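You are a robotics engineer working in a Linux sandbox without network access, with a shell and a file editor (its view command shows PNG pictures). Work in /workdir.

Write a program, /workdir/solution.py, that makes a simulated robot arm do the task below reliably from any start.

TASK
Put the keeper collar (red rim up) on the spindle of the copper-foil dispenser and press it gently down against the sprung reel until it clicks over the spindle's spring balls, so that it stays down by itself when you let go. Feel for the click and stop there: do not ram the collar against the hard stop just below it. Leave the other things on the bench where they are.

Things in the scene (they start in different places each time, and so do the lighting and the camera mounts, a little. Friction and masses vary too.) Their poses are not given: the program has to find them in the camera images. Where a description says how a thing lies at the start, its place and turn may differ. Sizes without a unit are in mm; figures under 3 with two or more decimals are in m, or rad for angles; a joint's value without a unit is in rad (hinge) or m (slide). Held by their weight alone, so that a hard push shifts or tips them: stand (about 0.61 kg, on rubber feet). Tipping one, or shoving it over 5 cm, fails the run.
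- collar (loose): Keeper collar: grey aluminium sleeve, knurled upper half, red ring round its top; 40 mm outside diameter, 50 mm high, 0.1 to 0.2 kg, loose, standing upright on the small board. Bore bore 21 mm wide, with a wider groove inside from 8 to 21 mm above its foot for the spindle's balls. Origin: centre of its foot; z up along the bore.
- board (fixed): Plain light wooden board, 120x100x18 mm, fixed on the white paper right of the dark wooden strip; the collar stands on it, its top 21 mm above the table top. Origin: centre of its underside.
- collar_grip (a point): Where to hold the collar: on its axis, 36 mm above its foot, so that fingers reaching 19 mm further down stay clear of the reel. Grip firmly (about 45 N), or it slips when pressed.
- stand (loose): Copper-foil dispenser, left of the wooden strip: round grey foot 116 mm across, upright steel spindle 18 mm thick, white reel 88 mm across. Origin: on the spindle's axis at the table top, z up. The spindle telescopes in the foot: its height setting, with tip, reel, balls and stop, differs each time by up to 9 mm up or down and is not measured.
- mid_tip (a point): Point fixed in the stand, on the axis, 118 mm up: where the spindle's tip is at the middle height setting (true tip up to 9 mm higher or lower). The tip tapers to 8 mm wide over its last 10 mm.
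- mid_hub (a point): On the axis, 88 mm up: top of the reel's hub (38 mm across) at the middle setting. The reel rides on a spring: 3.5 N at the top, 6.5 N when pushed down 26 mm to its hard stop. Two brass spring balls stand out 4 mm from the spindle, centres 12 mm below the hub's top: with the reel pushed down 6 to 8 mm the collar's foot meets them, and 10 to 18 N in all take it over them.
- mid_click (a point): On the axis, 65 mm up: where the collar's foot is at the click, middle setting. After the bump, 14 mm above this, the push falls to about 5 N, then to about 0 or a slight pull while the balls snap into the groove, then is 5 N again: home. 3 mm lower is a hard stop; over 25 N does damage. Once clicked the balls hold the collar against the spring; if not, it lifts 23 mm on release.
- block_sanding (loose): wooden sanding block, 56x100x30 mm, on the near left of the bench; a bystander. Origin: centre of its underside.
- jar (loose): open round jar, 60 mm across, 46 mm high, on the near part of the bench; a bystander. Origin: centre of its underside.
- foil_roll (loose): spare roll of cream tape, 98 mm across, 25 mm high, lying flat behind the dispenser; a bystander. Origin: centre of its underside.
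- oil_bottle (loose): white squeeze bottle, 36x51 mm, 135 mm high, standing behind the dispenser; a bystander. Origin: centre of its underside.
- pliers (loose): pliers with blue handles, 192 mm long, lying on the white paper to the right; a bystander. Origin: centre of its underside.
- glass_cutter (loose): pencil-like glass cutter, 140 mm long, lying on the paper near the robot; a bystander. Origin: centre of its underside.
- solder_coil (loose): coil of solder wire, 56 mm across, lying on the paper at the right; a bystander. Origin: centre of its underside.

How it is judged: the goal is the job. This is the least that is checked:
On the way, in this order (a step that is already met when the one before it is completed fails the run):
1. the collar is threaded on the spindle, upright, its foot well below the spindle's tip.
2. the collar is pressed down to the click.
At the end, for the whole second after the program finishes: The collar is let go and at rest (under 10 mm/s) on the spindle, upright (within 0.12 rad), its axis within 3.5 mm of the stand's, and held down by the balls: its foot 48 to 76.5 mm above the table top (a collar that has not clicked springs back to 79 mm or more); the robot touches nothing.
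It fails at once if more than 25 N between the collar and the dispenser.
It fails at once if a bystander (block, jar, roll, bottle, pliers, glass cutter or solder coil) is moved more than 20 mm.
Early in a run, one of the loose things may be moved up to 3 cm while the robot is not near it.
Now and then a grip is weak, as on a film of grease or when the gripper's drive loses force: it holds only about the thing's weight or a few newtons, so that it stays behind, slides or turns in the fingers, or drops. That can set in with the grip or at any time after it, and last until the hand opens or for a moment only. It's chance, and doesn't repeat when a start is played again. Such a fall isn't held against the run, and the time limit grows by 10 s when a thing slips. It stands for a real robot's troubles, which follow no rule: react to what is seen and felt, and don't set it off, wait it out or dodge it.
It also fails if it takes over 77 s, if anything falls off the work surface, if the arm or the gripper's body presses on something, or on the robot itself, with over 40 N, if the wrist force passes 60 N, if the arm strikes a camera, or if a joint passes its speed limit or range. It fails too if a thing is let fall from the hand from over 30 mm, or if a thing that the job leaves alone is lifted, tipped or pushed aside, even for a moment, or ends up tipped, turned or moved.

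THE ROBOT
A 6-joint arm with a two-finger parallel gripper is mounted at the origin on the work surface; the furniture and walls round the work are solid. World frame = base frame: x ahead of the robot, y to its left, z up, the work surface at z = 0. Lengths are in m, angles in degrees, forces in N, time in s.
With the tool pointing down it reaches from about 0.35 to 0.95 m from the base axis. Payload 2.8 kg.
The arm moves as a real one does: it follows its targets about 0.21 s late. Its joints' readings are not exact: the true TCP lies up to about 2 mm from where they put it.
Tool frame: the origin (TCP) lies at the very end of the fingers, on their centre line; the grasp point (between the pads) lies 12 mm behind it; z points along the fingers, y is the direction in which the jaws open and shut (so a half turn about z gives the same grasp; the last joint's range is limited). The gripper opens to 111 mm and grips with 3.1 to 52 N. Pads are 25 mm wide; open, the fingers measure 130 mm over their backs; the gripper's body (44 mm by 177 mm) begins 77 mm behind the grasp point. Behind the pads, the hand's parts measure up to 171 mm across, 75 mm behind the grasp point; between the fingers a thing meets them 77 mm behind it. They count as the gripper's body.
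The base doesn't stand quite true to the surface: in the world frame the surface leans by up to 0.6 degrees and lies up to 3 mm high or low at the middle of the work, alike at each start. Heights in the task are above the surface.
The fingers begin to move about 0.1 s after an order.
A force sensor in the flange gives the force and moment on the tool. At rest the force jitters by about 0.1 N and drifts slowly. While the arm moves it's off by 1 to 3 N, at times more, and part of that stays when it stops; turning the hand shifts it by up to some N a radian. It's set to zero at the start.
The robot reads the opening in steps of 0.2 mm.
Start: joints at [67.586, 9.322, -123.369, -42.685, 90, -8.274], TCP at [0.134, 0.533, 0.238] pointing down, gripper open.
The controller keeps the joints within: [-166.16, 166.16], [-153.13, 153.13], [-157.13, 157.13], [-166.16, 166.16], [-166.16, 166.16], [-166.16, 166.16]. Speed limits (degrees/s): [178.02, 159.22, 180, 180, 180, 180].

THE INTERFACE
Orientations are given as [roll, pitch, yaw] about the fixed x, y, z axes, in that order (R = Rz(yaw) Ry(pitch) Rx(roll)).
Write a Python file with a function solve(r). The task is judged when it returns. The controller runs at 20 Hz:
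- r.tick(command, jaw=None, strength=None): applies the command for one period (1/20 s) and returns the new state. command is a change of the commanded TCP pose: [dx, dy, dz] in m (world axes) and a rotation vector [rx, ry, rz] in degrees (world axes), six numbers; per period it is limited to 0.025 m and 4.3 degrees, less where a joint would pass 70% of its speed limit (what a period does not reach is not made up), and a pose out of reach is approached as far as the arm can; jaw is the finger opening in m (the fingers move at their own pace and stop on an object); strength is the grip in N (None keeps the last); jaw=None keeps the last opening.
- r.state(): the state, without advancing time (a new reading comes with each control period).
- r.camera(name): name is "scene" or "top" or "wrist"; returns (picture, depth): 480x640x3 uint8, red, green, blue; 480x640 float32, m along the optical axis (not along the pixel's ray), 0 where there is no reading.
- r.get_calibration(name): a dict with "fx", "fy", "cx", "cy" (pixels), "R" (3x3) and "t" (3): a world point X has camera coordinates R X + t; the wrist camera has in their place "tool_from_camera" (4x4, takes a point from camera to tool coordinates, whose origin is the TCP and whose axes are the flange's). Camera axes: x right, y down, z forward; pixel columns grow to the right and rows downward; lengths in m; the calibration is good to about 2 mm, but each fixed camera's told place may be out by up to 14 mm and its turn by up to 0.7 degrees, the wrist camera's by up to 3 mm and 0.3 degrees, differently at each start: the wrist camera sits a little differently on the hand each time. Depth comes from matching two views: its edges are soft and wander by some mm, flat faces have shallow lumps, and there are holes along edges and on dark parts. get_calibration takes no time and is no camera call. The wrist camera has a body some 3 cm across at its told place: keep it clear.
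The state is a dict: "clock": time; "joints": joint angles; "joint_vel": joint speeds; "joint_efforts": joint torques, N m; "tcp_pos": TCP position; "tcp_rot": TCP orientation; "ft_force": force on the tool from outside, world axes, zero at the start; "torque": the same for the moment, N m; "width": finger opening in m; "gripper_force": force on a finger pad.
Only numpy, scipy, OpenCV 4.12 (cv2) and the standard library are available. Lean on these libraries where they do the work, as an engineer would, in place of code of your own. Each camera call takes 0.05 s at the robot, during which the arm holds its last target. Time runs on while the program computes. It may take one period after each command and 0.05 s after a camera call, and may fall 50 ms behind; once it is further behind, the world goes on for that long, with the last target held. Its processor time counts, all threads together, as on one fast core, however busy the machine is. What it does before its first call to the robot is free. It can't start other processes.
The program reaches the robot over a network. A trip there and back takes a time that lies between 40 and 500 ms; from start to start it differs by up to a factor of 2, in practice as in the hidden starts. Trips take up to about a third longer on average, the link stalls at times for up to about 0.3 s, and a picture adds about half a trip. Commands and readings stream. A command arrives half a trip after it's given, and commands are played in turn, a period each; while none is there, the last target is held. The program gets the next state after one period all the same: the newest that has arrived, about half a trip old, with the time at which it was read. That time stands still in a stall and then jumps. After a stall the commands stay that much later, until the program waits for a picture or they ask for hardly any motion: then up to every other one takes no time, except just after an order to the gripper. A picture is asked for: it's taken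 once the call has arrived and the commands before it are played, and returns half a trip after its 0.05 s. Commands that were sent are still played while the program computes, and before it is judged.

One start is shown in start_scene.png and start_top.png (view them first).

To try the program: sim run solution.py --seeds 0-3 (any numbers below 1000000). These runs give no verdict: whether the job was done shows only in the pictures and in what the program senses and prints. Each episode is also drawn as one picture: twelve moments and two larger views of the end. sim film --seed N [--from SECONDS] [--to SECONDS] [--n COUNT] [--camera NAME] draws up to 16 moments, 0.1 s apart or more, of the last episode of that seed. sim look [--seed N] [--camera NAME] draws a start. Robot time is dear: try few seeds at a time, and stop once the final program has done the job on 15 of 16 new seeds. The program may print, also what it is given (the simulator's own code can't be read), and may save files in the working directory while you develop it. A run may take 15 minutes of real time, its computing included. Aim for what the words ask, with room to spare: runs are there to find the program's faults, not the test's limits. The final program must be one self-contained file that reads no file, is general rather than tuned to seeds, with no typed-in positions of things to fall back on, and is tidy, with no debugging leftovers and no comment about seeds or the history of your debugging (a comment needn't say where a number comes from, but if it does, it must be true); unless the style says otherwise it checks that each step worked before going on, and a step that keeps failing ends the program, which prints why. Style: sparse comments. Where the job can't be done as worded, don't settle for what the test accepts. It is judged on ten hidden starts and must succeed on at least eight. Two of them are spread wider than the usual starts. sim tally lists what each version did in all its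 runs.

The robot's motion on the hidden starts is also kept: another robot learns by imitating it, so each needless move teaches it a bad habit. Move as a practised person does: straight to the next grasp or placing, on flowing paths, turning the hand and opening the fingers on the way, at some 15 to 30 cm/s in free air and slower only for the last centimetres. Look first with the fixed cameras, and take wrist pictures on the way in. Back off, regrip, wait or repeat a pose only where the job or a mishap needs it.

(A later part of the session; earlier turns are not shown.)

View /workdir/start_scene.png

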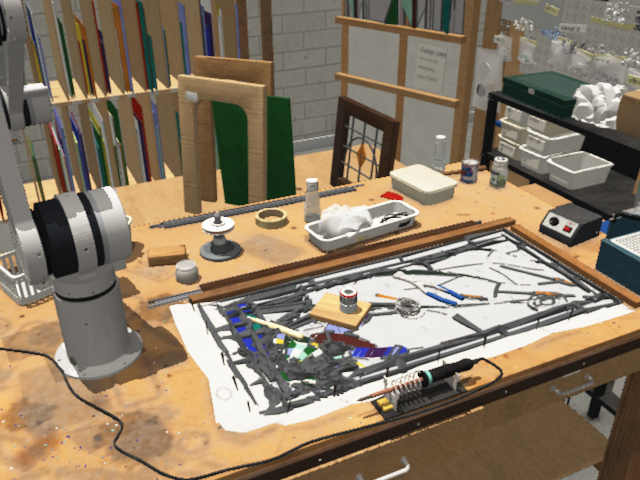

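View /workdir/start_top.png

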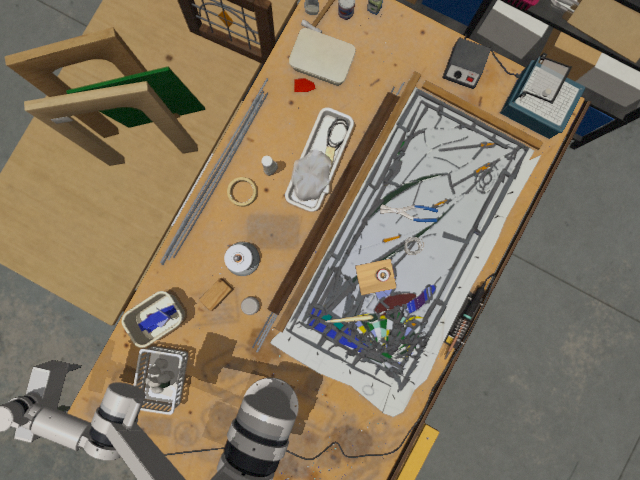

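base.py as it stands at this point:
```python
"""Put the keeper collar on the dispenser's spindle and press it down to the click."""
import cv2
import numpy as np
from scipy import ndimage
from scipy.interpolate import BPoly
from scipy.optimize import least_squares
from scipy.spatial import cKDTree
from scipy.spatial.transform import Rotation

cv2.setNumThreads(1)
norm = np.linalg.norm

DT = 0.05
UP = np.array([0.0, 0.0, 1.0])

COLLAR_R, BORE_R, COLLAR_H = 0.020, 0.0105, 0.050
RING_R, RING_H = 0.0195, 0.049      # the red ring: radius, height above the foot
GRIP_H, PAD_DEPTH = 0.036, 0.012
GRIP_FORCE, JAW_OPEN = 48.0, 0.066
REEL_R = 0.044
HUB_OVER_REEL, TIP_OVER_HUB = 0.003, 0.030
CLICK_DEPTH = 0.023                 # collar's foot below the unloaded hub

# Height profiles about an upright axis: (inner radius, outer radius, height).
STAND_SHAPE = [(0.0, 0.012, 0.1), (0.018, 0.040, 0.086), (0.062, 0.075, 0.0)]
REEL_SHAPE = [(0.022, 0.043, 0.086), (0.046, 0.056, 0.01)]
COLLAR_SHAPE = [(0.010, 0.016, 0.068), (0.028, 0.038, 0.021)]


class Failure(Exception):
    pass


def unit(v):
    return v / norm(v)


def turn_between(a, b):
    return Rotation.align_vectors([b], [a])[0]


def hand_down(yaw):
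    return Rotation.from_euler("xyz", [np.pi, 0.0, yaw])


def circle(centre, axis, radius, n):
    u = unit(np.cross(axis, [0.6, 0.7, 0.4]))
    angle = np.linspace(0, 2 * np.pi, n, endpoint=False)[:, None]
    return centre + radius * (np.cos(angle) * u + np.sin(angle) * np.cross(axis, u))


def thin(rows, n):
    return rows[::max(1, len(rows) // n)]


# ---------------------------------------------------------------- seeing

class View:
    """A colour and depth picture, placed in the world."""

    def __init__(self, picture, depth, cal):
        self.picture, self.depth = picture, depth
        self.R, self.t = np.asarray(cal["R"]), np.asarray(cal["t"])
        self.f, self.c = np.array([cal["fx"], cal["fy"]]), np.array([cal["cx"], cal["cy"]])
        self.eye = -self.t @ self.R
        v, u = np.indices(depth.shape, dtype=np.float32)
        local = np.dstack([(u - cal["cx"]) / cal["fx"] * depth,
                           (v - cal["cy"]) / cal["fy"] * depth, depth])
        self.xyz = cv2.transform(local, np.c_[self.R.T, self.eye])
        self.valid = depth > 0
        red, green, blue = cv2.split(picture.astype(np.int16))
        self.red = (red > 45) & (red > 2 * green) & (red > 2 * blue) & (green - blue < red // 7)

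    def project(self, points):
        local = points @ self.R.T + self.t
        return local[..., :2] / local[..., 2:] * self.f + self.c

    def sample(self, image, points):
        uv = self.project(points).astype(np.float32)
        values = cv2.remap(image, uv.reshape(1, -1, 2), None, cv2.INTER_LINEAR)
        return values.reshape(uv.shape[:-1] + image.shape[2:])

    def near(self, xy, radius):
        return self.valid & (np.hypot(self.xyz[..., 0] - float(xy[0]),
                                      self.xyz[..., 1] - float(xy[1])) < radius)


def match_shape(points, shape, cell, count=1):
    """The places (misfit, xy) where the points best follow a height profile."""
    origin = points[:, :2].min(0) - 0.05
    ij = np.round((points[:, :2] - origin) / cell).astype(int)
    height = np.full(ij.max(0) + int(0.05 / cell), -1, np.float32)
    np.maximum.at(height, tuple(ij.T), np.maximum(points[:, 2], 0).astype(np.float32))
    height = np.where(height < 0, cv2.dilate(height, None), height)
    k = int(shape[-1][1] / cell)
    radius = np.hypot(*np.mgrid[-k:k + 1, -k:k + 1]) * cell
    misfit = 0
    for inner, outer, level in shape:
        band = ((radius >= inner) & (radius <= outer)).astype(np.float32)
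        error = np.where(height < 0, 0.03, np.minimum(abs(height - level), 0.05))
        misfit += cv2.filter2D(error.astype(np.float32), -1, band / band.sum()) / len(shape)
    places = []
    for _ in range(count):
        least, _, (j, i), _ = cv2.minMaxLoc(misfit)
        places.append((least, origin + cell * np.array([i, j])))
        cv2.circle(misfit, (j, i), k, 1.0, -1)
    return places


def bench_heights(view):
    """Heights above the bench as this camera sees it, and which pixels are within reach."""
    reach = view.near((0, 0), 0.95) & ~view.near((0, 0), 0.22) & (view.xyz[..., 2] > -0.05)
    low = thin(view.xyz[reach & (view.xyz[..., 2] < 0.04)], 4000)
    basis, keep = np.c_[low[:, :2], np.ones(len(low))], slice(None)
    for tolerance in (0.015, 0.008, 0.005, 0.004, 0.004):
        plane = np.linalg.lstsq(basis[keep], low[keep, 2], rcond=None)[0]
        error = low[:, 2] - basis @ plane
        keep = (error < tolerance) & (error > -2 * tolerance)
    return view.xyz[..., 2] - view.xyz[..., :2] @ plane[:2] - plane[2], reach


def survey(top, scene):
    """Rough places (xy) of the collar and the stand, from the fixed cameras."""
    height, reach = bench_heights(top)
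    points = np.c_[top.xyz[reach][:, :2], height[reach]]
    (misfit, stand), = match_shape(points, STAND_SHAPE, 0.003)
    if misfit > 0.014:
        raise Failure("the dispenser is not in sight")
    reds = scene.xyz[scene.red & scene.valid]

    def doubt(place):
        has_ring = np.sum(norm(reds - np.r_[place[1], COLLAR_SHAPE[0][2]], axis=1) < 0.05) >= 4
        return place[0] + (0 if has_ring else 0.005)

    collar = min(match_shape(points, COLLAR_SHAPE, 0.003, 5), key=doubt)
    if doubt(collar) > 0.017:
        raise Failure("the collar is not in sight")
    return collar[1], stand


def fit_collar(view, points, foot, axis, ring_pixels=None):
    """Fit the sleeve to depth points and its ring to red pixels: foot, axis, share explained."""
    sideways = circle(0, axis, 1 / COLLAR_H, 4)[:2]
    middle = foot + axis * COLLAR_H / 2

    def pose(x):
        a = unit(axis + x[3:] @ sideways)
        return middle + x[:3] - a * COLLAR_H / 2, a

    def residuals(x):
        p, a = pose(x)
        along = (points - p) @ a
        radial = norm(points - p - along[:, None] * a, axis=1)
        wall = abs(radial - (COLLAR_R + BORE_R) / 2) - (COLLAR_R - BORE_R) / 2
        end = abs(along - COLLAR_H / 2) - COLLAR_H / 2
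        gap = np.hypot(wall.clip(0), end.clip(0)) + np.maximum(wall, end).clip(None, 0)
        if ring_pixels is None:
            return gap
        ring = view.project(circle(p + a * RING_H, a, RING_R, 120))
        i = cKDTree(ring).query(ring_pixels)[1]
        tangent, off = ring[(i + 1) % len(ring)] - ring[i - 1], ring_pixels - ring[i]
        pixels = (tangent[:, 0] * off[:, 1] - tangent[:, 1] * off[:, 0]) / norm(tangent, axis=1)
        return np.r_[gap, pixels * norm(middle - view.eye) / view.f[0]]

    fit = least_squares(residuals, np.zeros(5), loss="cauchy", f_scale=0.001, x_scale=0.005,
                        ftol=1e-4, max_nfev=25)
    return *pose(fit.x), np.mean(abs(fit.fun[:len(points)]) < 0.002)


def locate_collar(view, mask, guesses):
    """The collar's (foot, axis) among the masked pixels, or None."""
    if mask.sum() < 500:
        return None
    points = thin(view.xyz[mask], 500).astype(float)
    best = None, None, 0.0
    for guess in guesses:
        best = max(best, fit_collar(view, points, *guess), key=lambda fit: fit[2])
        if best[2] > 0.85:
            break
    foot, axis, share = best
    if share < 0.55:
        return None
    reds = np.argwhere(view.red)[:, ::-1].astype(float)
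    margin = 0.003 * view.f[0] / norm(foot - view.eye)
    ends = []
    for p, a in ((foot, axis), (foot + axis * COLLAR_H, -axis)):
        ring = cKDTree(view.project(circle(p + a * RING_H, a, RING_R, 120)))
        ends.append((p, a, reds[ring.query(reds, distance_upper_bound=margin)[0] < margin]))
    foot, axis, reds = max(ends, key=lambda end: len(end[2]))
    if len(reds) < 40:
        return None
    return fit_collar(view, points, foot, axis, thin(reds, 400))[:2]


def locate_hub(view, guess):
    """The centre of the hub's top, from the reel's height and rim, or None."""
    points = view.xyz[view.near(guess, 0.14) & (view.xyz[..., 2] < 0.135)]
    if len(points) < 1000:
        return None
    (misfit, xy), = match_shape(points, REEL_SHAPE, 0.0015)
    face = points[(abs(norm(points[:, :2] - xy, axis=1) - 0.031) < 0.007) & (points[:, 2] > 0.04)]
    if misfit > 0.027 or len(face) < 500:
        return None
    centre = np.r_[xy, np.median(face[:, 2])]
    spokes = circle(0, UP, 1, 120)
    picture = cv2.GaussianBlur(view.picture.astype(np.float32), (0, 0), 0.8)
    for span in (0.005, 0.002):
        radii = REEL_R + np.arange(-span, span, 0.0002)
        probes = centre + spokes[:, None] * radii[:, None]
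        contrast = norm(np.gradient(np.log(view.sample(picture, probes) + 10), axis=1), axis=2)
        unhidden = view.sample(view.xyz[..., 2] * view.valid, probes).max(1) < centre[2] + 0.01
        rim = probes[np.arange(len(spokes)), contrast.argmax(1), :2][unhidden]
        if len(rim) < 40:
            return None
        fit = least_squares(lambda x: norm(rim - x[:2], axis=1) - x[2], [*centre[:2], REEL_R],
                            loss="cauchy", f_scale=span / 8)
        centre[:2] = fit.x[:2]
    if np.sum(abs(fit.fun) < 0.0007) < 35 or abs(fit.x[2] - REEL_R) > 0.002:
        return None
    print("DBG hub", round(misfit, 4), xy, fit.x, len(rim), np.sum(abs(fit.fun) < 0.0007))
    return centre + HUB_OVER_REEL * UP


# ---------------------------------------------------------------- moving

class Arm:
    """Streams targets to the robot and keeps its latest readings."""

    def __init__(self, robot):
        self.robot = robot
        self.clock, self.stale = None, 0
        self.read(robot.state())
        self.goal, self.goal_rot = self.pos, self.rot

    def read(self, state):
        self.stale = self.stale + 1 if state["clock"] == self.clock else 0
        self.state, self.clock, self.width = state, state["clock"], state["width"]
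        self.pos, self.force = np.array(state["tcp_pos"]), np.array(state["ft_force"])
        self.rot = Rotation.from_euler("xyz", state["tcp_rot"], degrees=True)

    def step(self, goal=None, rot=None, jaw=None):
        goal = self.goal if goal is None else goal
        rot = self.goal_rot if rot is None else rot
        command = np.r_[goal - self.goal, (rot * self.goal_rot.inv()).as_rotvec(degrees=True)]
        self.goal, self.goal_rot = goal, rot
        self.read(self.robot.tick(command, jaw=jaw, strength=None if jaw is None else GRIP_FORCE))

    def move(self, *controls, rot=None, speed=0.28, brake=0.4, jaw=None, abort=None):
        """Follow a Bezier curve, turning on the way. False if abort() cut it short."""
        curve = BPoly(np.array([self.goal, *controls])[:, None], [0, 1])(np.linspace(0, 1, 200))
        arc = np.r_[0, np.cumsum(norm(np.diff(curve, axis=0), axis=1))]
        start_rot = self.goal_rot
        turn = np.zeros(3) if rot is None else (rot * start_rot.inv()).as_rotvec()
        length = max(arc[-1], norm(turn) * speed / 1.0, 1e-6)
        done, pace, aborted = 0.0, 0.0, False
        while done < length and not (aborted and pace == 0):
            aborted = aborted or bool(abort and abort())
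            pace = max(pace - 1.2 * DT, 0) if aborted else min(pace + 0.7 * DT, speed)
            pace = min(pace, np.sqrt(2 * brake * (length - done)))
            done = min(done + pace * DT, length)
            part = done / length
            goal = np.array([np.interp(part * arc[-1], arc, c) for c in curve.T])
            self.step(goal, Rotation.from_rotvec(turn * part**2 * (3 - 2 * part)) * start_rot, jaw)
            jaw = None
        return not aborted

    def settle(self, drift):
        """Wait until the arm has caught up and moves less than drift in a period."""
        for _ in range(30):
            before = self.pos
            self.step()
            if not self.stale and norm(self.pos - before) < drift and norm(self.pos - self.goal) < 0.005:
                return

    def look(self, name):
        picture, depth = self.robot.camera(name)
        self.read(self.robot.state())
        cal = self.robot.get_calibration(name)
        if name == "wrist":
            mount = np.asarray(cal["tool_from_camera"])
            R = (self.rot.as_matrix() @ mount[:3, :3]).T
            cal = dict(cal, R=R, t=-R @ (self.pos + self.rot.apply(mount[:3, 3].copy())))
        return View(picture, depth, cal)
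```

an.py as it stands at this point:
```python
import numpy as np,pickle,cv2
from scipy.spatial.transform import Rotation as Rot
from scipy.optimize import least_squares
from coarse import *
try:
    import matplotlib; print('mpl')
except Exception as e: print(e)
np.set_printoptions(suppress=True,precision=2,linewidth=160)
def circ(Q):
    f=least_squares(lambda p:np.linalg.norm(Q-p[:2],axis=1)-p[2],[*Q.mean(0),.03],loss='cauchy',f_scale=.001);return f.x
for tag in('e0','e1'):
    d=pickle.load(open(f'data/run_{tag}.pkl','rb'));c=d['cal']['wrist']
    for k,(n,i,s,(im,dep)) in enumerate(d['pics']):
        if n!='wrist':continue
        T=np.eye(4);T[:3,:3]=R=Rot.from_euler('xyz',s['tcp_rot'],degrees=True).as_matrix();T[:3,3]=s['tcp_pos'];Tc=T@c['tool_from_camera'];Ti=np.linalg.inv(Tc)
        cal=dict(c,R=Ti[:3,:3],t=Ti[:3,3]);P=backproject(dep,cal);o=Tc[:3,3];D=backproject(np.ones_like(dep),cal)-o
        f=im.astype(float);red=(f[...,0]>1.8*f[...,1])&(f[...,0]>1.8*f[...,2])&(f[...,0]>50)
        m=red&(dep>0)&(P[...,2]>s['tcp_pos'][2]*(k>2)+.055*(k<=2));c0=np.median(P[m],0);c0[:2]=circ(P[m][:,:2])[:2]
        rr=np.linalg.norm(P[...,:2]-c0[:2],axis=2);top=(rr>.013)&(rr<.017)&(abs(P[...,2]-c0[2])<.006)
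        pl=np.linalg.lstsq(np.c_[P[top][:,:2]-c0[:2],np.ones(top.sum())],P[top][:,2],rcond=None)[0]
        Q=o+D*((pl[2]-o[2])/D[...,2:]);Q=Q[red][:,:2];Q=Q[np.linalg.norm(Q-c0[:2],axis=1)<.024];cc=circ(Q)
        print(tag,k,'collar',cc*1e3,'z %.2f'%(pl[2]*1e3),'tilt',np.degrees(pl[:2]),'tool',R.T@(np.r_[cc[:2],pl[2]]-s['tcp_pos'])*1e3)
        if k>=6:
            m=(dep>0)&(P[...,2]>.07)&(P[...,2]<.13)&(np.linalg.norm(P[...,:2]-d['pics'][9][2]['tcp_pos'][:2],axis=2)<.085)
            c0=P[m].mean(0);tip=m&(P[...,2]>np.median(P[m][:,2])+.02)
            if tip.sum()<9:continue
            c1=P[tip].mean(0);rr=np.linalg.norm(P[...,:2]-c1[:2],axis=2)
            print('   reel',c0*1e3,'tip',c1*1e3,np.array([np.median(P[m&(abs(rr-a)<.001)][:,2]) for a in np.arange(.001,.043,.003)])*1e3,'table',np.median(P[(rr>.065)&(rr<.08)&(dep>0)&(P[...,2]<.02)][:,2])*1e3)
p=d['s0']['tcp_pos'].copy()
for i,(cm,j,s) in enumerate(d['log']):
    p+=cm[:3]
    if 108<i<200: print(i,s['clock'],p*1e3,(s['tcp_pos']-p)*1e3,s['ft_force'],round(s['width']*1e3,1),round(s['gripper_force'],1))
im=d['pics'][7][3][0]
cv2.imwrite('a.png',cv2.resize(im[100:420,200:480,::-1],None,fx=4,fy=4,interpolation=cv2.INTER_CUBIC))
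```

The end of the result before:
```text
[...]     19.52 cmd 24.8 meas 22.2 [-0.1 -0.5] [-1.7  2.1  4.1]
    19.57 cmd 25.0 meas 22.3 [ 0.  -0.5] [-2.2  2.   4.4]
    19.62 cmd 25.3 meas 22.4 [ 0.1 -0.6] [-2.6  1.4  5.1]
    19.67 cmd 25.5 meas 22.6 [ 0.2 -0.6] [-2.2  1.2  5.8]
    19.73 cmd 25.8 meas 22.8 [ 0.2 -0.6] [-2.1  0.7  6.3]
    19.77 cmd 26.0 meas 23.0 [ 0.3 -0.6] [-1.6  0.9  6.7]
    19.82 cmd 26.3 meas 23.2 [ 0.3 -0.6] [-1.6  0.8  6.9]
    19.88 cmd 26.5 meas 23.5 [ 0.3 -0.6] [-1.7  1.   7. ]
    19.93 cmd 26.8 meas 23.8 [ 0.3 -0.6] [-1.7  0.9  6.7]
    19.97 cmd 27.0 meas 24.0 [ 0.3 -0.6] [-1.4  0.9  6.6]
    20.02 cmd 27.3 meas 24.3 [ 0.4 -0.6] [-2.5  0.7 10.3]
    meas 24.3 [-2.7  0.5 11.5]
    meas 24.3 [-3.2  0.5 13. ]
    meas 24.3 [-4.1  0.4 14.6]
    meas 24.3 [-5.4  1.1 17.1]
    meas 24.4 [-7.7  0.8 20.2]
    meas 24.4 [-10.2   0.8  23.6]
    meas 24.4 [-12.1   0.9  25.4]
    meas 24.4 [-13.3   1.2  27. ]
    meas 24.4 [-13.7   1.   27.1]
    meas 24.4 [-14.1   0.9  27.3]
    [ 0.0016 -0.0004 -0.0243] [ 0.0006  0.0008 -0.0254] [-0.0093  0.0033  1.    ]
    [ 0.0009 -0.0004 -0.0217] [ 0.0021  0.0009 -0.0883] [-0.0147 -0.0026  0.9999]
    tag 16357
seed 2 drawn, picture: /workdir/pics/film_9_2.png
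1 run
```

```bash
cd /workdir; cat > kin.py <<'E'
import numpy as np,pickle,glob
Q=[];P=[]
for f in glob.glob('data/run_*.pkl'):
    for c,j,s in pickle.load(open(f,'rb'))['log']: Q.append(np.radians(s['joints']));P.append(s['tcp_pos'])
Q=np.array(Q);P=np.array(P)
r=P[:,0]*np.cos(Q[:,0])+P[:,1]*np.sin(Q[:,0]);l=-P[:,0]*np.sin(Q[:,0])+P[:,1]*np.cos(Q[:,0])
a=Q[:,1];b=Q[:,1]-Q[:,2];c=b+Q[:,3]
A=np.c_[np.ones(len(a)),np.sin(a),np.cos(a),np.sin(b),np.cos(b),c-np.pi/2]
np.set_printoptions(precision=4,suppress=True)
for y in (r,P[:,2]): x=np.linalg.lstsq(A,y,rcond=None)[0];print(x,np.std(A@x-y))
print(np.polyfit(Q[:,4]-np.pi/2,l,1)); print(np.degrees(Q.min(0)),np.degrees(Q.max(0)))
E
python3 kin.py
```

View /workdir/pics/film_9_2.png

```text
[ 0.2192  0.4162  0.      0.3506  0.     -0.2314] 3.2831450483901145e-06
[ 0.0655 -0.      0.4161  0.      0.3506 -0.2196] 3.4625055734210996e-06
[0.2319 0.0791]
[ -55.7426   -7.385  -143.7728  -88.2853   89.9578 -125.7236] [  67.5861   40.5246 -109.0937  -42.6559   90.1334   -8.2731]
```

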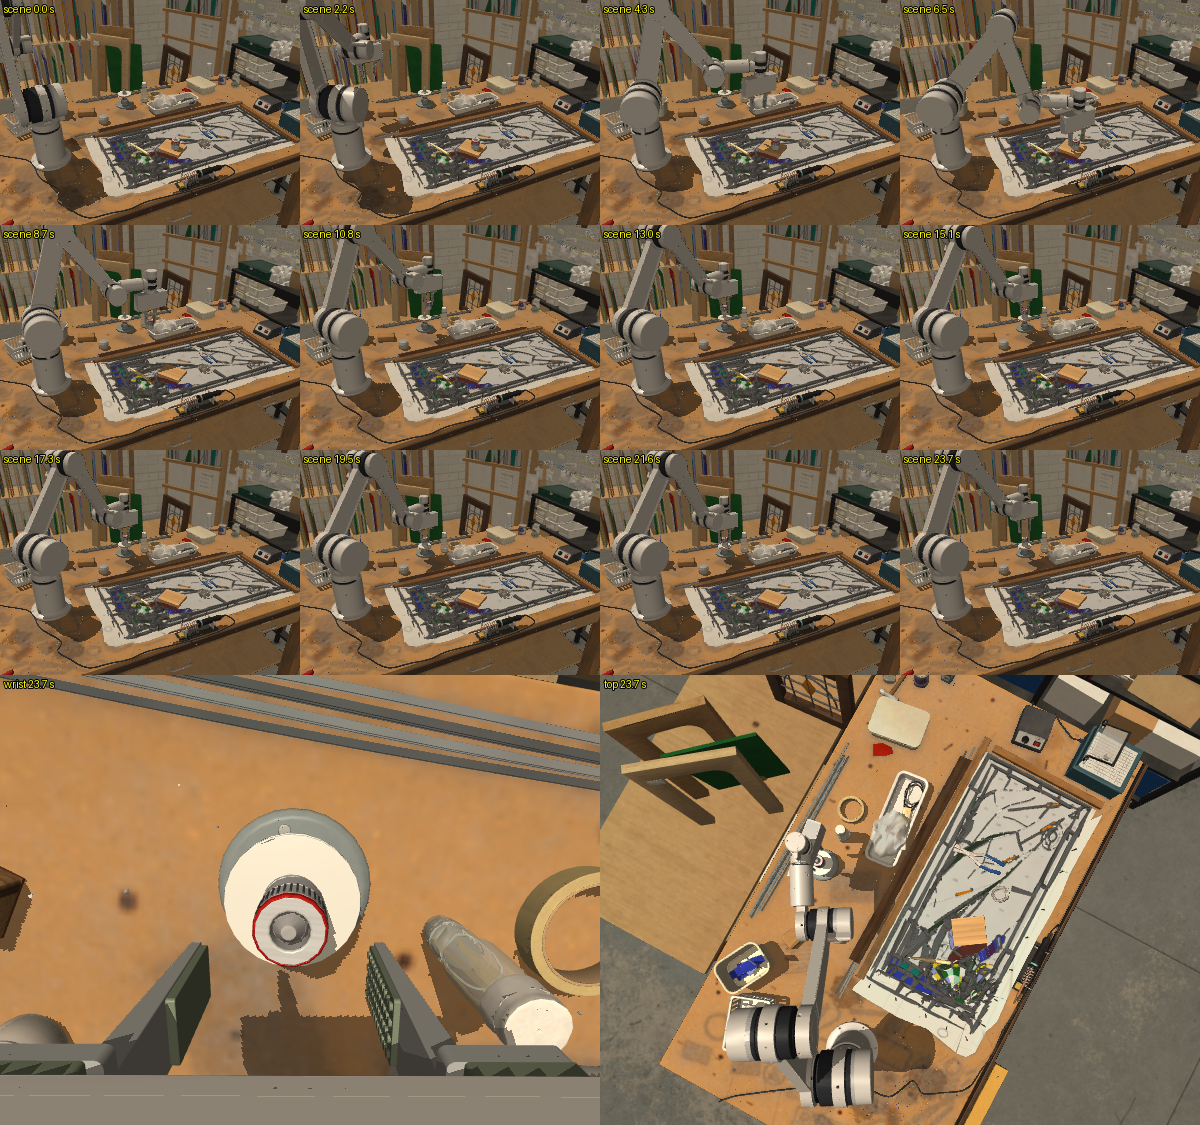

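```bash
cd /workdir; python3 - <<'E'
s=open('base.py').read()
head=s[:s.index('# ---------------------------------------------------------------- moving')]
head=head.replace('''HUB_OVER_REEL, TIP_OVER_HUB = 0.003, 0.030
CLICK_DEPTH = 0.023                 # collar's foot below the unloaded hub
''','''HUB_OVER_REEL, TIP_OVER_HUB = 0.0046, 0.030
BUMP_DEPTH, CLICK_DEPTH = 0.009, 0.023      # of the collar's foot below the unloaded hub

HOVER_Z, SEARCH_Z, CARRY_Z = 0.125, 0.18, 0.19
HAND_LENGTH, WRIST_LINK, ARM_OFFSET = 0.232, 0.219, 0.079
MAX_TWIST, MAX_LEAN = np.radians(150), np.radians(58)
MAX_TRIES, TIME_LIMIT = 6, 77.0
''')
head=head.replace('''class Failure(Exception):
    pass
''','''class Failure(Exception):
    """The job cannot be finished."""


class Slipped(Exception):
    """The collar is no longer between the fingers."""
''')
a=head.index('def turn_between');b=head.index('def circle')
head=head[:a]+'''def heading(v):
    return np.arctan2(v[1], v[0])


def hand_rotation(aim):
    """aim is (yaw, lean): the hand points down, leaning about its level jaw axis."""
    return Rotation.from_euler("xyz", [np.pi, aim[1], aim[0]])


def tilt_of(axis, yaw):
    return np.arctan2(axis[0] * np.cos(yaw) + axis[1] * np.sin(yaw), axis[2])


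def bezier(*controls):
    return BPoly(np.array(controls)[:, None], [0, 1])(np.linspace(0, 1, 200))


'''+head[b:]
head=head.replace('''    if len(reds) < 40:
        return None
''','''    if len(reds) < 25:
        foot, axis, _ = min(ends, key=lambda end: end[1][2])
        standing_on_ring = share > 0.8 and axis[2] < -0.9
        return (foot, axis) if standing_on_ring else None
''')
head=head.replace('''        fit = least_squares(lambda x: norm(rim - x[:2], axis=1) - x[2], [*centre[:2], REEL_R],
                            loss="cauchy", f_scale=span / 8)
        centre[:2] = fit.x[:2]
    if np.sum(abs(fit.fun) < 0.0007) < 35 or abs(fit.x[2] - REEL_R) > 0.002:
        return None
    print("DBG hub", round(misfit, 4), xy, fit.x, len(rim), np.sum(abs(fit.fun) < 0.0007))
''','''        fit = least_squares(lambda x: norm(rim - x, axis=1) - REEL_R, centre[:2],
                            loss="cauchy", f_scale=span / 8)
        centre[:2] = fit.x
    print("hub", round(misfit, 4), xy, centre, len(rim), np.sum(abs(fit.fun) < 0.0007))  #DBG
    if np.sum(abs(fit.fun) < 0.0007) < max(40, 0.55 * len(rim)):
        return None
''')
head=head.replace('''    if len(reds) < 25:''','''    print("collar", foot, axis, round(share, 2), len(reds), mask.sum())  #DBG
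    if len(reds) < 25:''')
head=head.replace('def locate_hub','''def locate_free_collar(view, arm, guess):
    """The collar among the small things that stand out from their support."""
    hand = view.valid & (arm.to_tool(view.xyz)[..., 2] < 0.006)
    hidden = ~view.valid | (cv2.dilate(hand.astype(np.uint8), None, iterations=4) > 0)
    height = np.where(hidden, np.float32(1), view.xyz[..., 2])
    scale = view.f[0] / np.percentile(view.depth[~hidden], 10)
    support = cv2.morphologyEx(height, cv2.MORPH_OPEN, np.ones((int(0.048 * scale) | 1,) * 2, np.uint8))
    blobs, _ = ndimage.label(ndimage.binary_opening(~hidden & (height - support > 0.024), iterations=2))
    areas = np.bincount(blobs.ravel(), (view.depth.ravel() / view.f[0]) ** 2)
    masks = [blobs == i for i in np.flatnonzero((areas > 0.0006) & (areas < 0.004))]
    for mask in sorted(masks, key=lambda m: norm(view.xyz[m].mean(0)[:2] - guess[:2]))[:3]:
        crown = np.r_[view.xyz[mask].mean(0)[:2], np.percentile(height[mask], 85)]
        lying = [(crown - COLLAR_R * UP - a * COLLAR_H / 2, a) for a in circle(0, UP, 1, 8)[:4]]
        collar = locate_collar(view, mask, [(crown - COLLAR_H * UP, UP), *lying])
        if collar:
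            return collar
    return None


def locate_held_collar(view, arm):
    local = arm.to_tool(view.xyz)
    mask = view.valid & np.all(abs(local) < np.float32([0.05, 0.015, 0.055]), axis=2)
    if not mask.any():
        return None
    points = view.xyz[mask]
    crown = np.median(points[points[:, 2] > np.percentile(points[:, 2], 90) - 0.003], axis=0)
    axes = [arm.rot.apply(Rotation.from_euler("y", t).apply(arm.rot.inv().apply(UP))) for t in (0, 0.5, -0.5)]
    return locate_collar(view, mask, [(crown - COLLAR_H * a, a) for a in axes])


def new_lumps(before, now):
    """Places (xy) where a fixed camera sees something of about the collar's size that is new."""
    height, reach = bench_heights(now)
    robot = cv2.dilate((now.valid & (height > 0.12)).astype(np.uint8), None, iterations=4) > 0
    risen = reach & before.valid & ~robot & (before.depth - now.depth > 0.02)
    blobs, _ = ndimage.label(ndimage.binary_opening(risen))
    areas = np.bincount(blobs.ravel(), (now.depth.ravel() / now.f[0]) ** 2)
    order = np.argsort(abs(areas - 0.0015))
    return [np.median(now.xyz[blobs == i], axis=0)[:2] for i in order if 0.0004 < areas[i] < 0.003]


def locate_hub''')
tail='''# ---------------------------------------------------------------- moving

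def within_reach(pos, aim):
    """Whether the wrist stays in its range, and clear of the bench and the robot's base."""
    back = -hand_rotation(aim).apply(UP)
    wrist = pos + HAND_LENGTH * back
    swing = heading(wrist) - np.arcsin(min(1, ARM_OFFSET / norm(wrist[:2])))
    outward, lean = np.array([np.cos(swing), np.sin(swing), 0]), tilt_of(back, swing)
    knuckle = wrist - WRIST_LINK * (np.cos(lean) * outward - np.sin(lean) * UP)
    return abs(swing - aim[0]) < MAX_TWIST and knuckle[2] > 0.14 and 0.16 < knuckle @ outward < 0.74


def hand_fits(pos, aim, obstacles):
    x, y, z = ((obstacles - pos) @ hand_rotation(aim).as_matrix()).T
    beside = abs(y) - JAW_OPEN / 2
    fingers = (abs(x) < 0.015) & (z < 0.003) & (beside > -0.007) & (beside < 0.013 - 0.25 * z)
    body = (abs(x) < 0.028) & (abs(y) < 0.095) & (z < -0.082)
    camera = (abs(x - 0.05) < 0.05) & (abs(y) < 0.03) & (z < -0.135)
    return np.sum(fingers | body | camera) < 4


def plan_grasp(foot, axis, yaw_now, obstacles):
    """The TCP position and aim that leave the collar nearest to upright in the hand."""
    if abs(axis[2]) > 0.99:
        yaws = yaw_now + np.radians(np.arange(-180, 181, 15))
        centre = foot + axis * (GRIP_H if axis[2] > 0 else COLLAR_H / 2)
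    else:
        yaws = heading(axis) + np.pi * np.arange(-2, 3)
        centre = foot + axis * (GRIP_H - 0.005) + 0.003 * UP
    options = []
    for yaw in yaws:
        tilt = 0.0 if axis[2] > 0.99 else tilt_of(axis, yaw)
        for lean in {np.clip(tilt, -most, most) for most in np.radians([45, 35, 0])}:
            for lift in (0, 0.004, 0.008):
                options.append((10 * abs(tilt - lean) + abs(yaw - yaw_now) + 100 * lift, yaw, lean, lift))
    for _, *aim, lift in sorted(options):
        pos = centre + lift * UP + hand_rotation(aim).apply(PAD_DEPTH * UP)
        if within_reach(pos, aim) and hand_fits(pos, aim, obstacles):
            return pos, np.array(aim)
    raise Failure("the hand cannot get at the collar where it is")


class Arm:
    """Streams targets to the robot and keeps its latest readings."""

    def __init__(self, robot):
        self.robot = robot
        self.clock, self.pace = None, 0.0
        self.read(robot.state())
        self.goal, self.aim = self.pos, np.array([self.rot.as_euler("xyz")[2], 0.0])

    def read(self, state):
        self.stale = state["clock"] == self.clock
        self.clock, self.width, self.squeeze = state["clock"], state["width"], state["gripper_force"]
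        self.pos, self.force = np.array(state["tcp_pos"]), np.array(state["ft_force"])
        self.rot = Rotation.from_euler("xyz", state["tcp_rot"], degrees=True)

    def to_tool(self, xyz):
        R = self.rot.as_matrix().T
        return cv2.transform(xyz, np.c_[R, -R @ self.pos])

    def empty(self):
        return self.width < 2 * COLLAR_R - 0.005

    def step(self, goal=None, aim=None, jaw=None):
        goal = self.goal if goal is None else goal
        aim = self.aim if aim is None else aim
        turn = hand_rotation(aim) * hand_rotation(self.aim).inv()
        command = np.r_[goal - self.goal, turn.as_rotvec(degrees=True)]
        self.goal, self.aim = goal, aim
        self.read(self.robot.tick(command, jaw=jaw, strength=None if jaw is None else GRIP_FORCE))

    def move(self, *controls, aim=None, speed=0.28, brake=0.4, end_speed=0.0, jaw=None, abort=None):
        """Follow a Bezier curve, turning on the way. False if abort() cut it short."""
        curve = bezier(self.goal, *controls)
        arc = np.r_[0, np.cumsum(norm(np.diff(curve, axis=0), axis=1))]
        first_aim = self.aim
        turn = np.zeros(2) if aim is None else aim - first_aim
        length = max(arc[-1], norm(turn) * speed / 0.9, 1e-6)
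        done, pace, aborted = 0.0, self.pace, False
        while done < length and not (aborted and pace == 0):
            aborted = aborted or bool(abort and abort())
            pace = max(pace - 1.2 * DT, 0) if aborted else min(pace + 0.7 * DT, speed)
            pace = min(pace, np.sqrt(end_speed**2 + 2 * brake * (length - done)))
            done = min(done + pace * DT, length)
            part = done / length
            goal = np.array([np.interp(part * arc[-1], arc, c) for c in curve.T])
            self.step(goal, first_aim + turn * part**2 * (3 - 2 * part), jaw)
            jaw = None
        self.pace = 0.0 if aborted else end_speed
        return not aborted

    def travel(self, target, aim, jaw):
        """Come down on target from above, bowing round the robot's base only as far as needed."""
        above = np.r_[target[:2], max(target[2], 0.2)]
        middle = np.r_[(self.goal[:2] + target[:2]) / 2, max(self.goal[2], 0.2)]
        nearest = min(0.46, norm(self.goal[:2]), norm(target[:2])) - 0.01
        for bow in np.arange(0, 0.6, 0.03):
            via = middle + bow * np.r_[unit(middle[:2]), 0]
            if norm(bezier(self.goal, via, above, target)[:, :2], axis=1).min() > nearest:
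                break
        self.move(via, above, target, aim=aim, jaw=jaw)

    def wait(self, condition, seconds):
        for _ in range(round(seconds / DT)):
            if condition():
                return True
            self.step()
        return False

    def settle(self, drift):
        """Wait until the arm has caught up and moves less than drift in a period."""
        for _ in range(30):
            before, then = self.pos, self.clock
            self.step()
            if norm(self.pos - before) < drift * (self.clock - then) / DT and norm(self.pos - self.goal) < 0.005:
                return

    def look(self, name):
        picture, depth = self.robot.camera(name)
        self.read(self.robot.state())
        cal = self.robot.get_calibration(name)
        if name == "wrist":
            mount = np.array(cal["tool_from_camera"])
            R = (self.rot.as_matrix() @ mount[:3, :3]).T
            cal = dict(cal, R=R, t=-R @ (self.pos + self.rot.apply(mount[:3, 3])))
        return View(picture, depth, cal)


# ---------------------------------------------------------------- feeling

class ClickFeeler:
    """Follows the push against depth: the spring, the bump, the dip, and the spring again."""

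    def __init__(self):
        self.home = CLICK_DEPTH
        self.peak, self.peak_depth = 0.0, 0.0
        self.past_bump = False
        self.sliding, self.dip = [], np.inf

    def update(self, depth, push):
        """None while the press should go on, else how it ended."""
        if not self.past_bump:
            if push > (7 if depth < -TIP_OVER_HUB / 2 else 21):
                return "blocked"
            if push > self.peak:
                self.peak, self.peak_depth = push, depth
            self.past_bump = self.peak > 7 and push < self.peak - 2.5 and depth > self.peak_depth + 0.001
            slide = self.peak_depth - BUMP_DEPTH
            if self.past_bump and abs(slide) > 0.002:
                self.home += slide
            return "no bump" if depth > BUMP_DEPTH + 0.008 and not self.past_bump else None
        if depth < self.home - 0.005 or not self.sliding:
            self.sliding.append(push)
            return "blocked" if push > 21 else None
        level = np.median(self.sliding)
        self.dip = min(self.dip, push)
        if self.dip < level - 2.5 and push > self.dip + 2 and depth > self.home - 0.002:
            return "click"
        if push > level + 5:
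            return "blocked"
        return "no click" if depth > self.home + 0.0015 else None


# ---------------------------------------------------------------- the job

class Job:
    def __init__(self, robot):
        self.arm = Arm(robot)
        self.first_views = {name: self.arm.look(name) for name in ("top", "scene")}
        self.last_place, self.stand = survey(**self.first_views)
        self.aim = np.array([heading(self.stand - self.last_place), 0.0])
        self.aim[0] = min(self.aim[0], heading(self.last_place) + MAX_TWIST - 0.3)
        self.hub = self.view = None

    def run(self):
        collar = self.look_over(self.last_place, HOVER_Z) or self.search()
        for _ in range(MAX_TRIES):
            if self.arm.clock > TIME_LIMIT - 7:
                raise Failure("no time is left for another try")
            try:
                collar = self.attempt(*collar) or self.search()
            except Slipped:
                print("The collar slipped out of the fingers.")
                collar = self.search()
            if self.threaded(*collar) and self.hub[2] - collar[0][2] > CLICK_DEPTH - 0.004:
                print("final", collar[0] - self.hub, collar[1])  #DBG
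                return
        raise Failure(f"the collar is not down after {MAX_TRIES} tries")

    def attempt(self, foot, axis):
        """Take the collar, get it as far as one grip allows, and see where it then is."""
        arm = self.arm
        self.grasp(foot, axis)
        lean = arm.aim[1] - (0.0 if axis[2] > 0.99 else tilt_of(axis, arm.aim[0]))
        if self.threaded(foot, axis):
            self.press(np.r_[arm.pos[:2], arm.pos[2] + self.hub[2] - foot[2]], arm.force - 1.5 * UP)
        elif abs(lean) > MAX_LEAN:
            self.lay_crosswise(foot, axis)
        else:
            self.put_on_spindle(lean)
        return self.release()

    def threaded(self, foot, axis):
        return self.hub is not None and axis[2] > 0.99 and norm((foot - self.hub)[:2]) < 0.01

    def look_at_collar(self, guess):
        self.arm.settle(0.002)
        self.view = self.arm.look("wrist")
        return locate_free_collar(self.view, self.arm, guess)

    def look_over(self, place, height):
        self.arm.travel(np.r_[unit(place) * np.clip(norm(place), 0.4, 0.9), height], self.aim, JAW_OPEN)
        return self.look_at_collar(place)

    def search(self):
        """Find a collar that is not where it was expected."""
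        arm = self.arm
        if norm(arm.goal[:2] - self.last_place) < 0.08:
            collar = self.look_over(self.last_place, np.clip(arm.goal[2], SEARCH_Z - 0.02, SEARCH_Z + 0.02))
            if collar:
                return collar
        tried = []
        for name in ("scene", "top", "scene", "top"):
            places = new_lumps(self.first_views[name], arm.look(name))
            print("lumps", name, places)  #DBG
            places = [p for p in places if all(norm(p - q) > 0.05 for q in [self.stand, *tried])]
            if places or (name == "top" and not tried):
                tried.append(min(places, key=lambda p: norm(p - self.last_place), default=self.last_place))
                collar = self.look_over(tried[-1], SEARCH_Z)
                if collar:
                    return collar
        raise Failure("the collar cannot be found")

    def grasp(self, foot, axis):
        arm, view = self.arm, self.view
        around = view.valid & (arm.to_tool(view.xyz)[..., 2] > 0.03)
        around &= cv2.morphologyEx(view.depth, cv2.MORPH_GRADIENT, None) < 0.005
        pos, aim = plan_grasp(foot, axis, arm.aim[0], view.xyz[::3, ::3][around[::3, ::3]])
        print("grasp", arm.clock, pos, np.degrees(aim))  #DBG
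        back = -hand_rotation(aim).apply(UP)
        if norm(aim - arm.aim) < 0.1:
            drop = arm.goal[2] - pos[2]
            arm.move(pos + 0.8 * drop * UP, pos + 0.6 * drop * UP, pos, aim=aim, speed=0.16, brake=0.25)
        else:
            arm.move(pos + 0.09 * back + 0.03 * UP, pos + 0.06 * back, aim=aim, speed=0.16, end_speed=0.06)
            rest = arm.force
            if not arm.move(pos, speed=0.07, brake=0.06, abort=lambda: norm(arm.force - rest) > 10):
                arm.move(arm.pos + 0.003 * back)
        arm.step(jaw=0.0)
        arm.wait(lambda: arm.empty() or (arm.squeeze > 1 and arm.width < 2 * COLLAR_R + 0.002), 1.5)
        self.last_place = foot[:2]
        if arm.empty():
            raise Slipped

    def carry(self, *controls, **options):
        def lost():
            if not self.arm.empty():
                self.last_place = self.arm.pos[:2]
            return self.arm.empty()

        if not self.arm.move(*controls, abort=lost, **options):
            raise Slipped

    def lay_crosswise(self, foot, axis):
        """Lay a fallen collar across the arm's reach, where a leaning hand can right it."""
        arm = self.arm
        start, middle = arm.goal, foot + axis * COLLAR_H / 2
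        tilt = tilt_of(axis, arm.aim[0])
        if axis[2] < -0.7:
            aim = arm.aim + [0, np.sign(tilt) * np.pi / 2 - tilt]
        else:
            yaws = heading(middle) + np.sign(tilt) * np.radians([-20, 20]) + [np.pi / 2, -np.pi / 2]
            aim = np.array([min(yaws, key=lambda yaw: abs(yaw - arm.aim[0])), arm.aim[1]])
        turn = hand_rotation(aim) * hand_rotation(arm.aim).inv()
        end = middle + turn.apply(start - middle) + (0 if axis[2] < -0.7 else 0.004) * UP
        if abs(aim[1]) > MAX_LEAN or not within_reach(end, aim):
            self.release()
            raise Failure("the fallen collar cannot be turned red rim up where it is")
        self.carry(start + 0.06 * UP, end + 0.06 * UP, end, aim=aim, speed=0.1, brake=0.15)
        arm.settle(0.001)

    def put_on_spindle(self, lean):
        arm = self.arm
        # The hand stops short of the spindle, where the camera sees the reel past the collar.
        if abs(lean) < 0.3:
            aim, short = np.array([self.aim[0], lean]), [0.055, 0, 0]
        else:
            aim, short = np.array([heading(self.stand) + 1.45, lean]), [0, 0.065, 0]
        viewpoint = np.r_[self.stand, CARRY_Z] - hand_rotation([aim[0], 0]).apply(short)
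        for retry in range(3):
            rise = viewpoint[2] - arm.goal[2]
            self.carry(arm.goal + 0.6 * rise * UP, arm.goal + 1.1 * rise * UP,
                       viewpoint + 0.03 * retry * UP, aim=aim)
            arm.settle(0.0005)
            view, rest = arm.look("wrist"), arm.force
            if arm.empty():
                raise Slipped
            held, hub = locate_held_collar(view, arm), locate_hub(view, self.stand)
            if held is None or hub is None:
                continue
            self.hub, self.stand = hub, hub[:2]
            tilt = tilt_of(held[1], aim[0])
            upright = aim - [0, tilt if abs(tilt) > 0.03 else 0]
            turn = hand_rotation(upright) * hand_rotation(aim).inv()
            on_hub = hub + turn.apply(arm.pos - held[0])
            print("held", arm.clock, arm.pos - held[0], held[1], on_hub)  #DBG
            if abs(upright[1]) > MAX_LEAN + 0.1 or not within_reach(on_hub, upright):
                raise Failure("the collar has turned too far in the fingers")
            over_tip = on_hub + (TIP_OVER_HUB + 0.006) * UP
            self.carry(over_tip + 0.035 * UP, over_tip + 0.025 * UP, over_tip,
                       aim=upright, speed=0.15, brake=0.25, end_speed=0.035)
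            self.press(on_hub, rest)
            if arm.pos[2] < on_hub[2] + TIP_OVER_HUB / 2:
                return
        raise Failure("the collar could not be lined up and threaded on the spindle")

    def press(self, on_hub, rest):
        """Go straight down until the click. on_hub is the TCP when the collar meets the hub."""
        arm, feeler = self.arm, ClickFeeler()
        unloaded, outcome, arm.pace = [rest], None, 0.0
        for _ in range(round(12 / DT)):
            if arm.stale:
                arm.step()
                continue
            if arm.empty():
                raise Slipped
            depth, ordered = on_hub[2] - arm.pos[2], on_hub[2] - arm.goal[2]
            if depth < -0.022:
                unloaded.append(arm.force)
            load = arm.force - np.median(unloaded, axis=0)
            print("P %.2f cmd %.1f meas %.1f" % (arm.clock, ordered * 1e3, depth * 1e3), ((arm.pos - on_hub)[:2] * 1e3).round(1), load.round(1), round(arm.squeeze))  #DBG
            outcome = feeler.update(depth, load[2])
            if outcome or ordered > feeler.home + 0.006:
                break
            speed = np.interp(ordered, [-0.008, 0.003], [0.035, 0.011])
            speed = min(speed, np.interp(ordered - feeler.home, [-0.009, -0.0025], [0.035, 0.003]))
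            # Steer to the axis while free, and yield to the spindle when it pushes sideways.
            shift = 1.5e-5 * (load[:2] - load[:2].clip(-1, 1)).clip(-4, 4)
            if -TIP_OVER_HUB - 0.005 < depth < 0 and norm(load[:2]) < 2:
                shift += 0.06 * (on_hub - arm.pos)[:2]
            arm.step(arm.goal + np.r_[shift, -speed * DT])
        print("outcome", outcome, arm.clock, "depth %.1f peak %.1f at %.1f dip %.1f level %.1f" % (depth * 1e3, feeler.peak, feeler.peak_depth * 1e3, feeler.dip, np.median(feeler.sliding or [0])))  #DBG
        if outcome != "click":
            print(f"The press ended without a click: {outcome or 'no headway'}.")
            arm.step(np.r_[arm.goal[:2], arm.pos[2]])

    def release(self):
        """Let go, draw back, and look at the collar."""
        arm = self.arm
        arm.step(jaw=JAW_OPEN)
        if not arm.wait(lambda: arm.width > 2 * COLLAR_R + 0.002, 2.0):
            raise Failure("the fingers do not open")
        start, back = arm.goal, -hand_rotation(arm.aim).apply(UP)
        self.last_place = start[:2]
        clear = np.r_[start[:2], max(start[2] + 0.085, HOVER_Z)]
        if abs(arm.aim[1]) > 0.1:
            arm.move(start + 0.02 * back + 0.03 * UP, speed=0.15, end_speed=0.08)
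        arm.move(clear, aim=np.array([arm.aim[0], 0.0]), speed=0.2)
        return self.look_at_collar(start)


def solve(r):
    np.set_printoptions(precision=4, suppress=True)  #DBG
    try:
        Job(r).run()
        print("The collar is on the spindle and stays down.")
    except Failure as reason:
        print(f"Stopped: {reason}.")
'''
open('dev.py','w').write(head+tail)
E
cat > mk.sh <<'E'
grep -v '#DBG' dev.py > solution.py; cat dev.py rec.py > run.py
E
sh mk.sh
cat > off.py <<'E'
import pickle,sys,time,numpy as np,dev
np.set_printoptions(precision=4,suppress=True)
class R:
    def __init__(s,d,k): s.d=d;s.k=k
    def state(s): return s.d['pics'][s.k][2]
    def camera(s,n): return s.d['pics'][s.k][3]
    def get_calibration(s,n): return s.d['cal'][n]
def get(tag,k):
    d=pickle.load(open(f'data/run_{tag}.pkl','rb'));a=dev.Arm(R(d,k));return a,a.look(d['pics'][k][0])
def T(f,*a):
    t=time.process_time();o=f(*a);print('  ->',f.__name__,o,'%.3fs'%(time.process_time()-t));return o
if __name__=='__main__':
    for tag in ('e0','e1'):
        a,v=get(tag,2);c=T(dev.locate_free_collar,v,a,a.pos)
        for k in (7,8,9):
            a,v=get(tag,k);T(dev.locate_held_collar,v,a);T(dev.locate_hub,v,a.pos[:2])
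    a,v=get('16357',6);T(dev.locate_free_collar,v,a,a.pos)
E
python3 off.py
```

```text
collar [ 0.4134 -0.2796  0.0226] [-0.001   0.0115  0.9999] 0.96 458 4089
  -> locate_free_collar (array([ 0.4134, -0.2793,  0.0225]), array([-0.0021,  0.0112,  0.9999])) 0.033s
collar [ 0.533  -0.0126  0.1562] [0.0065 0.0192 0.9998] 0.96 1511 11421
  -> locate_held_collar (array([ 0.5331, -0.0124,  0.1562]), array([-0.0001,  0.014 ,  0.9999])) 0.024s
hub 0.0158 [0.538  0.0159] [0.5378 0.0138 0.0894] 99 99
  -> locate_hub [0.5378 0.0138 0.094 ] 0.027s
collar [0.5376 0.0068 0.1509] [0.0113 0.0192 0.9998] 0.95 1536 11491
  -> locate_held_collar (array([0.5376, 0.007 , 0.1508]), array([0.0061, 0.013 , 0.9999])) 0.025s
hub 0.0161 [0.5383 0.0155] [0.5383 0.014  0.0897] 85 85
  -> locate_hub [0.5383 0.014  0.0943] 0.027s
collar [0.5457 0.0357 0.1513] [-0.0028  0.0203  0.9998] 0.95 1499 11385
  -> locate_held_collar (array([0.5457, 0.0359, 0.1512]), array([-0.0044,  0.0149,  0.9999])) 0.025s
hub 0.0196 [0.54  0.016] [0.5389 0.0155 0.0895] 60 44
  -> locate_hub [0.5389 0.0155 0.0941] 0.026s
collar [ 0.3763 -0.3106  0.0222] [-0.0106  0.0128  0.9999] 0.97 397 4104
  -> locate_free_collar (array([ 0.3763, -0.3103,  0.0222]), array([-0.0165,  0.0044,  0.9999])) 0.029s
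collar [0.5539 0.0868 0.156 ] [0.0066 0.0207 0.9998] 0.93 1566 11354
  -> locate_held_collar (array([0.5541, 0.0869, 0.1559]), array([0.0017, 0.0143, 0.9999])) 0.026s
hub 0.0147 [0.5995 0.1044] [0.5983 0.1045 0.0791] 113 106
  -> locate_hub [0.5983 0.1045 0.0837] 0.024s
collar [0.5588 0.106  0.1505] [0.0039 0.0193 0.9998] 0.95 1563 11318
  -> locate_held_collar (array([0.5589, 0.1062, 0.1504]), array([-0.0025,  0.0131,  0.9999])) 0.025s
hub 0.015 [0.6011 0.1041] [0.5988 0.1044 0.0796] 91 68
  -> locate_hub [0.5988 0.1044 0.0842] 0.026s
collar [0.5667 0.135  0.1508] [-0.0071  0.0199  0.9998] 0.95 1560 11273
  -> locate_held_collar (array([0.5669, 0.1351, 0.1507]), array([-0.0099,  0.0162,  0.9998])) 0.023s
hub 0.0181 [0.6013 0.1033] [0.5988 0.1041 0.0794] 73 44
  -> locate_hub [0.5988 0.1041 0.084 ] 0.027s
collar [0.6585 0.0904 0.0633] [-0.0185  0.0031  0.9998] 0.83 600 6159
  -> locate_free_collar (array([0.6587, 0.0908, 0.0632]), array([-0.0164, -0.0041,  0.9999])) 0.069s
```

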